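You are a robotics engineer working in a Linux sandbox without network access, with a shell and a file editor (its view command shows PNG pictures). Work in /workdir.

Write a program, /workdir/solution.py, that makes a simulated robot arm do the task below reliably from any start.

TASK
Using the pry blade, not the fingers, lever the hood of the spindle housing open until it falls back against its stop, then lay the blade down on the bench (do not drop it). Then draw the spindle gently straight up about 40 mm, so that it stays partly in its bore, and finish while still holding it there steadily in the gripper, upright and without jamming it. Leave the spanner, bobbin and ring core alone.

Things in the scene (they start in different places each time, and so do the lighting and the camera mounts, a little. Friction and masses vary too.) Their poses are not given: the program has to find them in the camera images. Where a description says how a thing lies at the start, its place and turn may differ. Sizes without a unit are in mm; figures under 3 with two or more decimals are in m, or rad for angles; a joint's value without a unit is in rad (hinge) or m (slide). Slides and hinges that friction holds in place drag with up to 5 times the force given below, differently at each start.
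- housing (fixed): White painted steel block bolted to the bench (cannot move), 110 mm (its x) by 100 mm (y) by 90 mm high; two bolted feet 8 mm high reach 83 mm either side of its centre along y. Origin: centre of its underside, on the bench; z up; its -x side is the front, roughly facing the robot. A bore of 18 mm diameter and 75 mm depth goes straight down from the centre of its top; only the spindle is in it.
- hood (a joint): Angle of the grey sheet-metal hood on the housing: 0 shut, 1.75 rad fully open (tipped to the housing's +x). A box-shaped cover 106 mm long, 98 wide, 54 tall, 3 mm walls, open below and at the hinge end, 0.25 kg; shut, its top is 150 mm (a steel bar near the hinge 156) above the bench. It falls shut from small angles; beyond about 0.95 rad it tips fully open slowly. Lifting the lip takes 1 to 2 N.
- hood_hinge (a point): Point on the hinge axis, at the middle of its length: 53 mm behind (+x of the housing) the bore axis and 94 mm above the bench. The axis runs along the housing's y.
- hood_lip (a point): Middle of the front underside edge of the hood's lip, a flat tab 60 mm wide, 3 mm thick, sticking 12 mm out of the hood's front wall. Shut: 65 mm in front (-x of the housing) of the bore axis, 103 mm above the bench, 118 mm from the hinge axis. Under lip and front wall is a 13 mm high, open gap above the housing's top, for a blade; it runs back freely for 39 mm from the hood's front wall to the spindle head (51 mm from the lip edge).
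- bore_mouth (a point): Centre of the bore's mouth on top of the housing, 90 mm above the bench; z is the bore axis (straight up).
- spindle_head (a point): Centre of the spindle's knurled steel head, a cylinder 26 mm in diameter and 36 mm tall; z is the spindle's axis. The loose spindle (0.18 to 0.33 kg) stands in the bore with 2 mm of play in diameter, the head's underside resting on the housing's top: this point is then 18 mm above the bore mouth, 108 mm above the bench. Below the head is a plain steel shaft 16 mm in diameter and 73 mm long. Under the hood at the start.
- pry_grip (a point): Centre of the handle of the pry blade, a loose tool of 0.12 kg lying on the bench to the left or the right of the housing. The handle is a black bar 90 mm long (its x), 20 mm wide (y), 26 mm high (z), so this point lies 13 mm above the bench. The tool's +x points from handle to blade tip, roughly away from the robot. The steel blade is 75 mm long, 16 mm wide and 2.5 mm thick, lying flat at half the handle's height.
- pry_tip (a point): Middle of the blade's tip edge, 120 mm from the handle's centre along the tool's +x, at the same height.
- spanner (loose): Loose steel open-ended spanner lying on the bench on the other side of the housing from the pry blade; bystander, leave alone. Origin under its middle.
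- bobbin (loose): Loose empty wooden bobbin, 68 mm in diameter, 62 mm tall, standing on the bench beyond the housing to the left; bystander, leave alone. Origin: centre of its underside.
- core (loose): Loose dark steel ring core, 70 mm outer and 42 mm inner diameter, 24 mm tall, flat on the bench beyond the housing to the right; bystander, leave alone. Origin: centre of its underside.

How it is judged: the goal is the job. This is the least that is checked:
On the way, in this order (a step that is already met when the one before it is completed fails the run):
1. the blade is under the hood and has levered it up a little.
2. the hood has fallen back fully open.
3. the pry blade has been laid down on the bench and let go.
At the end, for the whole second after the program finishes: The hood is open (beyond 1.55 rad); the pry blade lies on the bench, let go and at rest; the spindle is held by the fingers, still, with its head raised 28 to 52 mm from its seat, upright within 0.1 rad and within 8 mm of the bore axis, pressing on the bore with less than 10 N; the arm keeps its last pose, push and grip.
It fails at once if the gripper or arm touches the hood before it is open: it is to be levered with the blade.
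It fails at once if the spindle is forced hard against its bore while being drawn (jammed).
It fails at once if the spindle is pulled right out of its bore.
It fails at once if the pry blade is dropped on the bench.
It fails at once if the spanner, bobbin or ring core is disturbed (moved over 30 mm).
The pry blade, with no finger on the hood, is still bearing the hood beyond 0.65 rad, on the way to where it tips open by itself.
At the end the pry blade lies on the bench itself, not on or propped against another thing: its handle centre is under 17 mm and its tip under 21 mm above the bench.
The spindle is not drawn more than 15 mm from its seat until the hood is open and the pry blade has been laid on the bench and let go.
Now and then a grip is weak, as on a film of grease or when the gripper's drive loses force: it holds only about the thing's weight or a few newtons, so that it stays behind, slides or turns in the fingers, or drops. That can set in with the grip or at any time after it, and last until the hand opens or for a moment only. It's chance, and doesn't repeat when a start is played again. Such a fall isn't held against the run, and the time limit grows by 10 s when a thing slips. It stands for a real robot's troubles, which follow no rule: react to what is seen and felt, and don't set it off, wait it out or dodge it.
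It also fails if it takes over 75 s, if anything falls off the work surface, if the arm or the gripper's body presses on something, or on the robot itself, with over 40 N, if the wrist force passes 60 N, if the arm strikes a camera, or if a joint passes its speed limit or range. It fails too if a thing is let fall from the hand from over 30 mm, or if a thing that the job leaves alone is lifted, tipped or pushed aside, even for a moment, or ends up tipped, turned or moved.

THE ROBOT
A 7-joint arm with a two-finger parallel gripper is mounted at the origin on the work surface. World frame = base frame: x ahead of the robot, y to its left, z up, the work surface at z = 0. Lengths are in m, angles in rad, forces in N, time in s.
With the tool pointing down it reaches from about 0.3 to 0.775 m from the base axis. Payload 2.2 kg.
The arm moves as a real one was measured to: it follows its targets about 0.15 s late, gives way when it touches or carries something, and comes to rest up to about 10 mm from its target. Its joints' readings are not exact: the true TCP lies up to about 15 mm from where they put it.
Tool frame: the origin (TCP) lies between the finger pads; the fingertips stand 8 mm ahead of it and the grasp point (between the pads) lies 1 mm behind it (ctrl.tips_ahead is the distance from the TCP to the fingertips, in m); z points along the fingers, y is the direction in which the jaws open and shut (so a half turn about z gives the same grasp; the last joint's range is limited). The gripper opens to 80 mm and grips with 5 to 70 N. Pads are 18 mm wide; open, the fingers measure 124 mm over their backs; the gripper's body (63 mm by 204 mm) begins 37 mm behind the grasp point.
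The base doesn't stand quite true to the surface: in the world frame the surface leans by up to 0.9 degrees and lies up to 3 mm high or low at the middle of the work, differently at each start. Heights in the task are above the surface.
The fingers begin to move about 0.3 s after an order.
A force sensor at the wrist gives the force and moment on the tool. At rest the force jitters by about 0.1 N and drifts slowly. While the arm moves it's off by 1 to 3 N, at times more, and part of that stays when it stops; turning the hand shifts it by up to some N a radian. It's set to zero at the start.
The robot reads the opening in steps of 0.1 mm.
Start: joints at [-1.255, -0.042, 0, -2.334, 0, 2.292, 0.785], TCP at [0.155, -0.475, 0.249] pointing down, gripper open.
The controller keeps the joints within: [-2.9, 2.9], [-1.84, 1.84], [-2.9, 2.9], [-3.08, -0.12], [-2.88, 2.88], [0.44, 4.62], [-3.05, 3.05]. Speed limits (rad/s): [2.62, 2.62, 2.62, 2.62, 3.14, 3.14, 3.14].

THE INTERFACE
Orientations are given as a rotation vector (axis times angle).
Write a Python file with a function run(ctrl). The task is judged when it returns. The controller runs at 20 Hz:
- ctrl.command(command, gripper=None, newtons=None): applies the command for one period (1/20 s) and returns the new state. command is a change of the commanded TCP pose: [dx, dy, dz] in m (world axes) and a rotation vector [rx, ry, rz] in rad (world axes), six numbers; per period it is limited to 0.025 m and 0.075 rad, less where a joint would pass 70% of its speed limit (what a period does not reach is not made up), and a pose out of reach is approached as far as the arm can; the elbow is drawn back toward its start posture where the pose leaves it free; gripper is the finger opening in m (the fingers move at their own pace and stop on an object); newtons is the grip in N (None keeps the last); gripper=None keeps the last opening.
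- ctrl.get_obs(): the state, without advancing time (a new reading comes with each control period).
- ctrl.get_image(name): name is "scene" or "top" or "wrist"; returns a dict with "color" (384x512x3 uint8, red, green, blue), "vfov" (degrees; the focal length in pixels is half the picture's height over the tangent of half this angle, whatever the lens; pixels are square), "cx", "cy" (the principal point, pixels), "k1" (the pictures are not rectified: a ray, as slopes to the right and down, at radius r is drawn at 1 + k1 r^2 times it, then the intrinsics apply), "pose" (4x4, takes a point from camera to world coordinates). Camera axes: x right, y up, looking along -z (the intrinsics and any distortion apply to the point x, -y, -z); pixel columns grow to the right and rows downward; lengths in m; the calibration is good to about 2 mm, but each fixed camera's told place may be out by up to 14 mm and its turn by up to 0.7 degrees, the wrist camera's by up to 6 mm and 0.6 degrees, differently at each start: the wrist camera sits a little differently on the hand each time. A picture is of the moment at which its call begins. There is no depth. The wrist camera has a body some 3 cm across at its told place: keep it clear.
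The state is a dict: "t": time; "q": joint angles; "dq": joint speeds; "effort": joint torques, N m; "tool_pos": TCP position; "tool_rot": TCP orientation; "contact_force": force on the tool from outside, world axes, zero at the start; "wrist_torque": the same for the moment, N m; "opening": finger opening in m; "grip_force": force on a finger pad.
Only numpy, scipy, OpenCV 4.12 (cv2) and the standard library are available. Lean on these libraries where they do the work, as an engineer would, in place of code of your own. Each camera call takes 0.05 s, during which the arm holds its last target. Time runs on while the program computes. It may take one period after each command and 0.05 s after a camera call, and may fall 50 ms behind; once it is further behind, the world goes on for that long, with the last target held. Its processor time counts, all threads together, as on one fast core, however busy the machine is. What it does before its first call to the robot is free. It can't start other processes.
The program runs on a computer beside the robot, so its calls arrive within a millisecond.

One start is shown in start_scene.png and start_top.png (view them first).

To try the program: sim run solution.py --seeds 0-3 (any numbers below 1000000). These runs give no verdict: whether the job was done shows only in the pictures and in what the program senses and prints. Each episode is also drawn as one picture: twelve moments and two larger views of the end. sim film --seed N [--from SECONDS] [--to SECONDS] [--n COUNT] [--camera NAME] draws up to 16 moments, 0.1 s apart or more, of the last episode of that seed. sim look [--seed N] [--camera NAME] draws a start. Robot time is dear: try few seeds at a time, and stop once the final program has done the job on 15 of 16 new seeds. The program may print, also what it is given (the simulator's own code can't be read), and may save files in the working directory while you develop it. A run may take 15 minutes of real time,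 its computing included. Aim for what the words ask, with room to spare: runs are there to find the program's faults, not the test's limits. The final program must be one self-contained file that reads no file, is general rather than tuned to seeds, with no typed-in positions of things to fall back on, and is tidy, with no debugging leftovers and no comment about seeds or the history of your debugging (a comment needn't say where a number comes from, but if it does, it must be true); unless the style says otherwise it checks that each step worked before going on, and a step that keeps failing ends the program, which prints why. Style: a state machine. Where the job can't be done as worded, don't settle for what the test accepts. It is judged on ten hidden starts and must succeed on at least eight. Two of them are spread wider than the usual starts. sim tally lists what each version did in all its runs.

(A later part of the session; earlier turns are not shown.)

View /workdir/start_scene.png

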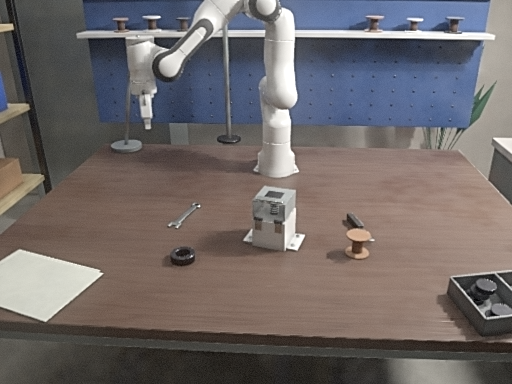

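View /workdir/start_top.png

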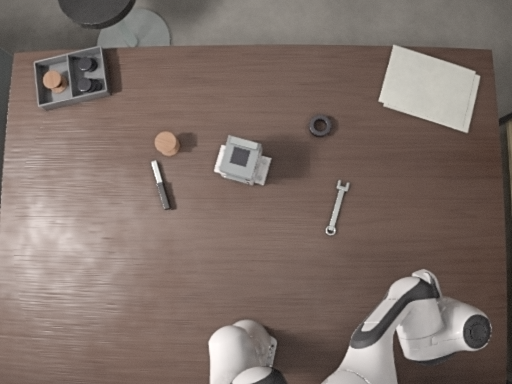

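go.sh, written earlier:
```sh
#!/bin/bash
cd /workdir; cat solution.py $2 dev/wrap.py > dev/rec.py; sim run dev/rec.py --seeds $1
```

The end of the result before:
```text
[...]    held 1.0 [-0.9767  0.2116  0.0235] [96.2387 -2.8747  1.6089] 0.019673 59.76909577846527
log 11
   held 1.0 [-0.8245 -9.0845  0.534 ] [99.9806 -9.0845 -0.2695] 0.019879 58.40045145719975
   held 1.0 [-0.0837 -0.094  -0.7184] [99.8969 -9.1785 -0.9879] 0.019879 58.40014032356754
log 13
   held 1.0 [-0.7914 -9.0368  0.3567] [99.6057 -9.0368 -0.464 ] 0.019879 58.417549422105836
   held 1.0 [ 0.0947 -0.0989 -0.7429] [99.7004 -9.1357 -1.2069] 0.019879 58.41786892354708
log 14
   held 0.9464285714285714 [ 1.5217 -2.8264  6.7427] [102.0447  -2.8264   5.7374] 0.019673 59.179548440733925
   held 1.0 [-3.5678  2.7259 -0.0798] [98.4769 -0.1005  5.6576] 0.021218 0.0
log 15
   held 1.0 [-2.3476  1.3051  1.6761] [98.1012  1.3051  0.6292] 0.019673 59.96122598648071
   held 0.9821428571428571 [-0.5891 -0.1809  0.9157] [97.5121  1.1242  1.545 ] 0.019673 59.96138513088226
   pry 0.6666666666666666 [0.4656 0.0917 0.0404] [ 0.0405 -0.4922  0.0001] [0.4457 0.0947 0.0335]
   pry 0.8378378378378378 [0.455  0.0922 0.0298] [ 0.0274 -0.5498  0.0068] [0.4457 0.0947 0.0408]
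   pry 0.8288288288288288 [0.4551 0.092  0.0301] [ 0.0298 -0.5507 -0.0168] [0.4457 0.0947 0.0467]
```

```bash
cd /workdir; cat >> dev/probe.py <<'E'
def lever2(self):
    a=self.arm;g=a.goal
    a.move(moved(g,-.015*UP),speed=.008,stop=a.pushed(1.5,UP),trim_gain=0)
    print("   PROBE floor (expect 91.25)",self.tip()*1e3)
    raise Failure('dev stop')
Job.lever=lever2
E
dev/go.sh 100,101 dev/probe.py | grep -E "seed|held|PROBE|tip"
touch dev/q/{1_lever_0.1_drop,2_carry_1.0_drop,3_lever_2.6_drop,4_withdraw_0.4_drop}
dev/go.sh 110-113 dev/fault.py > dev/out2.txt; cat dev/out2.txt
```

```text
seed 100: ran (16.37 s, 0.42 s of it while the program computed)
       held 1.0 [-5.2688 -0.9772  2.7518] [94.811  -0.9772  1.9622] 0.019673 59.92063522338867
       held 0.9910714285714286 [-1.2304  0.1129 -1.2816] [93.5806 -0.8643  0.6806] 0.019673 59.91984307765961
       tip [-0.0317 -0.0006  0.0966]
       PROBE floor (expect 91.25) [-33.9422  -0.5142  91.2098]
seed 101: ran (16.99 s, 0.49 s of it while the program computed)
       held 1.0 [-1.6596 -1.7468  5.9847] [98.7485 -1.7468  4.9936] 0.019673 59.58727955818176
       held 1.0 [-0.6052  0.0193  0.1482] [98.1433 -1.7276  5.1418] 0.019673 59.587751626968384
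       tip [-0.0313  0.0007  0.0968]
       PROBE floor (expect 91.25) [-33.503    0.8209  90.7667]
seed 100 drawn, picture: /workdir/pics/film_22_100.png
seed 101 drawn, picture: /workdir/pics/film_22_101.png
seed 110: ran (45.22 s, 0.67 s of it while the program computed)
  peaks (forces smoothed over 0.04 s; joint_speed as a share of its limit): {'wrist_N': 9.2, 'joint_speed': 0.7}
  printed:
    FAULT lever 2.6 drop
      0.0 s  survey
       top 1.456662 1.846389
      0.0 s  measure_housing
       hood 0.9098360655737705 [0.5291 0.0741 0.0093] [ 0.0036 -0.0402 -0.0054]
       scene 0.8383838383838383 [-0.0106  0.0134 -0.0346]
      3.3 s  measure_pry
       pry 0.7927927927927928 [0.5514 0.2204 0.0211] [-0.4885 -0.0004  0.0005] [0.5444 0.2221 0.0222]
      5.2 s  grasp_pry
       pry 0.3829787234042553 [0.5495 0.2232 0.0222] [-0.5165 -0.0006  0.0002] [-0.016  -0.      0.0056] [-0.4885 -0.25   -0.24  ] 0.015828884568694787
             the pry blade is not held firmly
     11.7 s  measure_pry
       pry 0.7927927927927928 [0.5469 0.2123 0.0193] [-0.5716 -0.0006  0.0002] [0.5514 0.2204 0.0224]
     12.9 s  grasp_pry
       pry 0.2073170731707317 [0.5482 0.2142 0.0201] [-0.6028 -0.0008 -0.0001] [-0.028   0.      0.0056] [-0.5716 -0.25   -0.24  ] 0.0180318373251782
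       held 1.0 [-3.2683 12.9364  8.4839] [138.4803  12.9364 -33.7739] 0.022763 53.596766695263796
     17.6 s  lay_down
       slip? 1.00 0.10266656206722223
       laid [ 0.3494 -0.0665  0.019 ] 0.0036555676365531524
     26.4 s  measure_pry
       pry 0.8198198198198198 [ 0.3534 -0.0721  0.0141] [-0.0084 -0.0013 -0.0005] [ 0.3488 -0.0655  0.019 ]
     27.2 s  grasp_pry
       pry 0.6976744186046512 [ 0.3535 -0.0715  0.017 ] [ 0.0032 -0.0034  0.0001] [0.02  0.    0.002] [-0.0084  0.      0.    ] 0.05590328658620351
       held 1.0 [-1.9815 -0.8159  1.6363] [98.9457 -0.8159  1.6572] 0.019673 59.96804058551788
     31.3 s  carry
       held 1.0 [-0.2425 -0.0241 -0.1352] [98.7032 -0.84    1.522 ] 0.019673 59.9684339761734
     33.3 s  insert
       tip [-0.0317 -0.0005  0.0965]
     36.4 s  lever
       slip? 1.00 0.3516876359041162
       slip? 1.00 0.3102381260065699
             the blade caught, or the grip failed, while levering
     39.1 s  withdraw
       angle 0.7500000000000001
       angle 0.7500000000000001
       angle 0.7500000000000001
       angle 0.7500000000000001
       angle 0.7500000000000001
       angle 0.7500000000000001
       angle 0.7500000000000001
       angle 0.7500000000000001
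       angle 0.7500000000000001
       angle 0.7500000000000001
       angle 0.7500000000000001
       angle 0.7500000000000001
    Stopped: the hood stays part open, at 0.75 rad
    dev/log/21.pk_1f9
seed 111: ran (46.6 s, 0.85 s of it while the program computed)
  peaks (forces smoothed over 0.04 s; joint_speed as a share of its limit): {'wrist_N': 22.87, 'joint_speed': 0.27}
  printed:
    FAULT lever 0.1 drop
      0.0 s  survey
       top 1.4759817 1.7328366
      0.0 s  measure_housing
       hood 0.9426229508196722 [ 0.6522 -0.1278  0.009 ] [ 0.1017 -0.0166 -0.012 ]
       scene 0.8383838383838383 [0.0256 0.017  0.0026]
      3.4 s  measure_pry
       pry 0.8648648648648649 [0.4291 0.3331 0.0149] [ 0.0456 -0.0013  0.0001] [0.4297 0.3283 0.0177]
      5.7 s  grasp_pry
       pry 0.8809523809523809 [0.4291 0.3337 0.0185] [ 0.0498 -0.0033  0.0009] [ 0.02  -0.     0.002] [0.0456 0.     0.    ] 0.10205896315966391
       held 1.0 [-2.6158 -2.5704  0.7716] [97.7292 -2.5704  0.1547] 0.019673 59.58346366882324
      9.6 s  carry
       held 1.0 [-0.4236  0.0759  0.2372] [97.3056 -2.4945  0.3919] 0.019673 59.58333134651184
     13.3 s  insert
       tip [-0.0315 -0.0001  0.0967]
     16.1 s  lever
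             the blade caught, or the grip failed, while levering
     16.5 s  withdraw
       angle -1.7744082423606754e-18
             the pry blade fell from the fingers
     17.3 s  find_pry
       top 1.7915014 [ 0.4758 -0.1621  0.02  ] [0.1013 0.     0.    ]
     20.3 s  measure_pry
       pry 0.7657657657657657 [ 0.4651 -0.1548  0.0009] [ 0.0892 -0.0002 -0.0003] [ 0.476  -0.1552  0.0205]
     22.9 s  grasp_pry
       pry 0.4318181818181818 [ 0.4649 -0.1535  0.0016] [ 0.0985 -0.0002 -0.0009] [-0.004 -0.     0.002] [0.0892 0.     0.    ] 0.02613644906330842
             the fingers met something on the way down
     27.6 s  measure_pry
       pry 0.8198198198198198 [ 0.4763 -0.1547  0.0182] [ 0.0938 -0.0012 -0.0002] [ 0.4651 -0.1548  0.0204]
     28.5 s  grasp_pry
       pry 0.775 [ 0.4766 -0.1527  0.0191] [ 0.0981 -0.0029  0.0001] [-0.016  0.     0.002] [0.0938 0.     0.    ] 0.027018290954074764
       held 1.0 [-4.5899  1.5514  1.1956] [132.5064   1.5514   0.91  ] 0.019673 59.55344796180725
     32.6 s  lay_down
       slip? 1.00 0.12082984772663903
       laid [ 0.3934 -0.1541  0.0198] 0.0005236392416469553
     38.5 s  measure_pry
       pry 0.9459459459459459 [ 0.3988 -0.1567  0.0176] [ 0.121  -0.0013 -0.0002] [ 0.3943 -0.1543  0.0198]
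     39.3 s  grasp_pry
       pry 0.7906976744186046 [ 0.3986 -0.1555  0.0192] [ 0.1261 -0.003   0.0002] [ 0.02  -0.     0.002] [0.121 0.    0.   ] 0.06798908158900335
       held 1.0 [-1.6987 -2.005   0.4231] [99.4407 -2.005  -0.0379] 0.019673 59.57506477832794
     43.4 s  carry
       held 1.0 [-0.0961  0.0025 -0.0801] [99.3446 -2.0025 -0.118 ] 0.019673 59.57511305809021
     45.1 s  insert
    Stopped: dev stop: recovered
    dev/log/19.pk_b5e
seed 112: ran (44.38 s, 1.12 s of it while the program computed)
  peaks (forces smoothed over 0.04 s; joint_speed as a share of its limit): {'wrist_N': 3.99, 'joint_speed': 0.35}
  printed:
    FAULT carry 1.0 drop
      0.0 s  survey
       top 1.5366402 2.0166388
      0.0 s  measure_housing
       hood 0.9836065573770492 [ 0.5306 -0.0594  0.0039] [-0.2861 -0.0237  0.0081]
       scene 0.8686868686868687 [-0.0087 -0.0003 -0.0115]
      3.3 s  measure_pry
       pry 0.9009009009009009 [ 0.4663 -0.204   0.0142] [ 0.3398 -0.0009  0.0001] [ 0.4672 -0.2008  0.016 ]
      5.1 s  grasp_pry
       pry 0.6049382716049383 [ 0.4664 -0.2006  0.0149] [ 0.3327 -0.0011  0.0002] [-0.016 -0.     0.002] [0.3398 0.     0.    ] 0.01677116528731516
       held 1.0 [-3.2663  0.2783  2.8853] [133.0027   0.2783   1.8039] 0.019776 59.01206120615825
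      9.6 s  lay_down
       slip? 1.00 0.04617052375278828
       laid [0.3533 0.1178 0.0148] 0.0023307699367410215
     17.8 s  measure_pry
       pry 0.9279279279279279 [0.3606 0.1148 0.0099] [-0.249  -0.0014  0.0003] [0.3549 0.1186 0.0148]
     18.7 s  grasp_pry
       pry 0.8604651162790697 [0.3609 0.1157 0.0122] [-0.2428 -0.0036  0.0009] [0.02  0.    0.002] [-0.249  0.     0.   ] 0.0590569202043968
             the pry blade is not held firmly
     24.6 s  measure_pry
       pry 0.7747747747747747 [0.3593 0.11   0.009 ] [-0.2452 -0.0012  0.0003] [0.3609 0.1157 0.0149]
     25.3 s  grasp_pry
       pry 0.8571428571428571 [0.3596 0.111  0.0122] [-0.2357 -0.0034  0.0012] [0.02  0.    0.002] [-0.2452  0.      0.    ] 0.05533731707017848
       held 1.0 [-2.1317 -6.3261  1.7247] [98.2546 -6.3261  1.5086] 0.019776 59.02442336365321
     29.4 s  carry
             the grip on the pry blade failed
     30.5 s  lay_down
       slip? 0.75 1.4652360342067638
             the pry blade fell from the fingers
     31.0 s  find_pry
       top 1.267722 [0.3207 0.0216 0.02  ] [0. 0. 0.]
     34.0 s  measure_pry
       pry 0.34831460674157305 [0.3613 0.0012 0.0223] [-0.1114  0.0001 -0.0001] [ 0.3199 -0.0029  0.0143]
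             the pry blade's outline is not found
     36.0 s  find_pry
       top 1.266582 [0.3207 0.0216 0.02  ] [0. 0. 0.]
     38.3 s  measure_pry
       pry 0.3707865168539326 [0.3614 0.0014 0.0226] [-0.1151  0.0001 -0.0002] [ 0.3199 -0.0029  0.0143]
             the pry blade's outline is not found
     40.3 s  find_pry
       top 1.2537297 [0.3207 0.0216 0.02  ] [0. 0. 0.]
    Stopped: measure_pry keeps failing: the pry blade's outline is not found
    dev/log/20.pk_70e
seed 113: stopped at 58.30 s: the force at the wrist passed 60 N (58.3 s, 1.31 s of it while the program computed)
  peaks (forces smoothed over 0.04 s; joint_speed as a share of its limit): {'wrist_N': 60.32, 'joint_speed': 0.7}
  printed:
    FAULT withdraw 0.4 drop
      0.0 s  survey
       top 1.4974427 1.8334514
      0.0 s  measure_housing
       hood 1.0 [ 0.6661 -0.0278  0.0075] [ 0.0651 -0.0147 -0.0049]
       scene 0.8232323232323232 [-0.0142  0.0086 -0.0059]
      3.9 s  measure_pry
       pry 0.8558558558558559 [ 0.5576 -0.1833  0.0168] [-0.0378 -0.001  -0.0001] [ 0.5609 -0.1822  0.02  ]
      5.4 s  grasp_pry
       pry 0.36363636363636365 [ 0.5576 -0.1803  0.0174] [-0.0761 -0.0011 -0.0003] [-0.004 -0.     0.002] [-0.0378  0.      0.    ] 0.02317238169114784
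       held 1.0 [-0.928  -0.6145  4.2284] [123.7404  -0.6145   3.2   ] 0.019673 59.921672344207764
     10.1 s  carry
       held 1.0 [-0.4145  0.2003 -0.7439] [123.326   -0.4143   2.4561] 0.019673 59.92153465747833
     12.5 s  insert
       tip [-0.0315 -0.0003  0.0969]
     15.3 s  lever
       slip? 1.00 0.3471688876636373
       slip? 1.00 0.16552282298426543
       slip? 0.97 0.13632325128961603
     19.7 s  withdraw
       angle 1.8
             the pry blade fell from the fingers
     21.2 s  find_pry
       top 1.6860371 [ 0.4531 -0.033   0.02  ] [-2.9389  0.      0.    ]
     23.8 s  measure_pry
       pry 0.8738738738738738 [ 0.4424 -0.0409  0.0162] [-2.949  -0.0011  0.    ] [ 0.4494 -0.0476  0.0189]
     28.1 s  grasp_pry
       pry 0.9534883720930233 [ 0.4423 -0.0408  0.0178] [-2.9473 -0.0016  0.0005] [0.02  0.    0.002] [-2.949  0.     0.   ] 0.14755761982424692
       held 1.0 [-0.1808 -2.0864 -1.4619] [99.7468 -2.0864 -2.7818] 0.019673 59.7272926568985
     32.4 s  lay_down
       slip? 1.00 0.29724098877072624
       laid [ 0.4265 -0.0434  0.0187] 0.0011007068576094105
       pry 0.1951219512195122 [0.4514 0.0396 0.0173] [-0.1908 -0.     -0.    ] [0.4346 0.0572 0.0187]
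             the pry blade is not seen where it was laid
     42.6 s  measure_pry
       pry 0.16923076923076924 [0.4588 0.0389 0.0247] [-0.1787  0.     -0.    ] [0.4346 0.0572 0.0186]
             the pry blade's outline is not found
     45.7 s  find_pry
       top 1.541161 [0.434  0.1015 0.02  ] [-1.8242  0.      0.    ]
     51.3 s  measure_pry
       pry 0.6936936936936937 [ 0.4372  0.0953 -0.0152] [-1.7652 -0.0001  0.0005] [0.4304 0.0868 0.0185]
     56.2 s  grasp_pry
seed 110 drawn, picture: /workdir/pics/film_26_110.png
seed 111 drawn, picture: /workdir/pics/film_26_111.png
seed 112 drawn, picture: /workdir/pics/film_26_112.png
seed 113 drawn, picture: /workdir/pics/film_26_113.png
4 run
```

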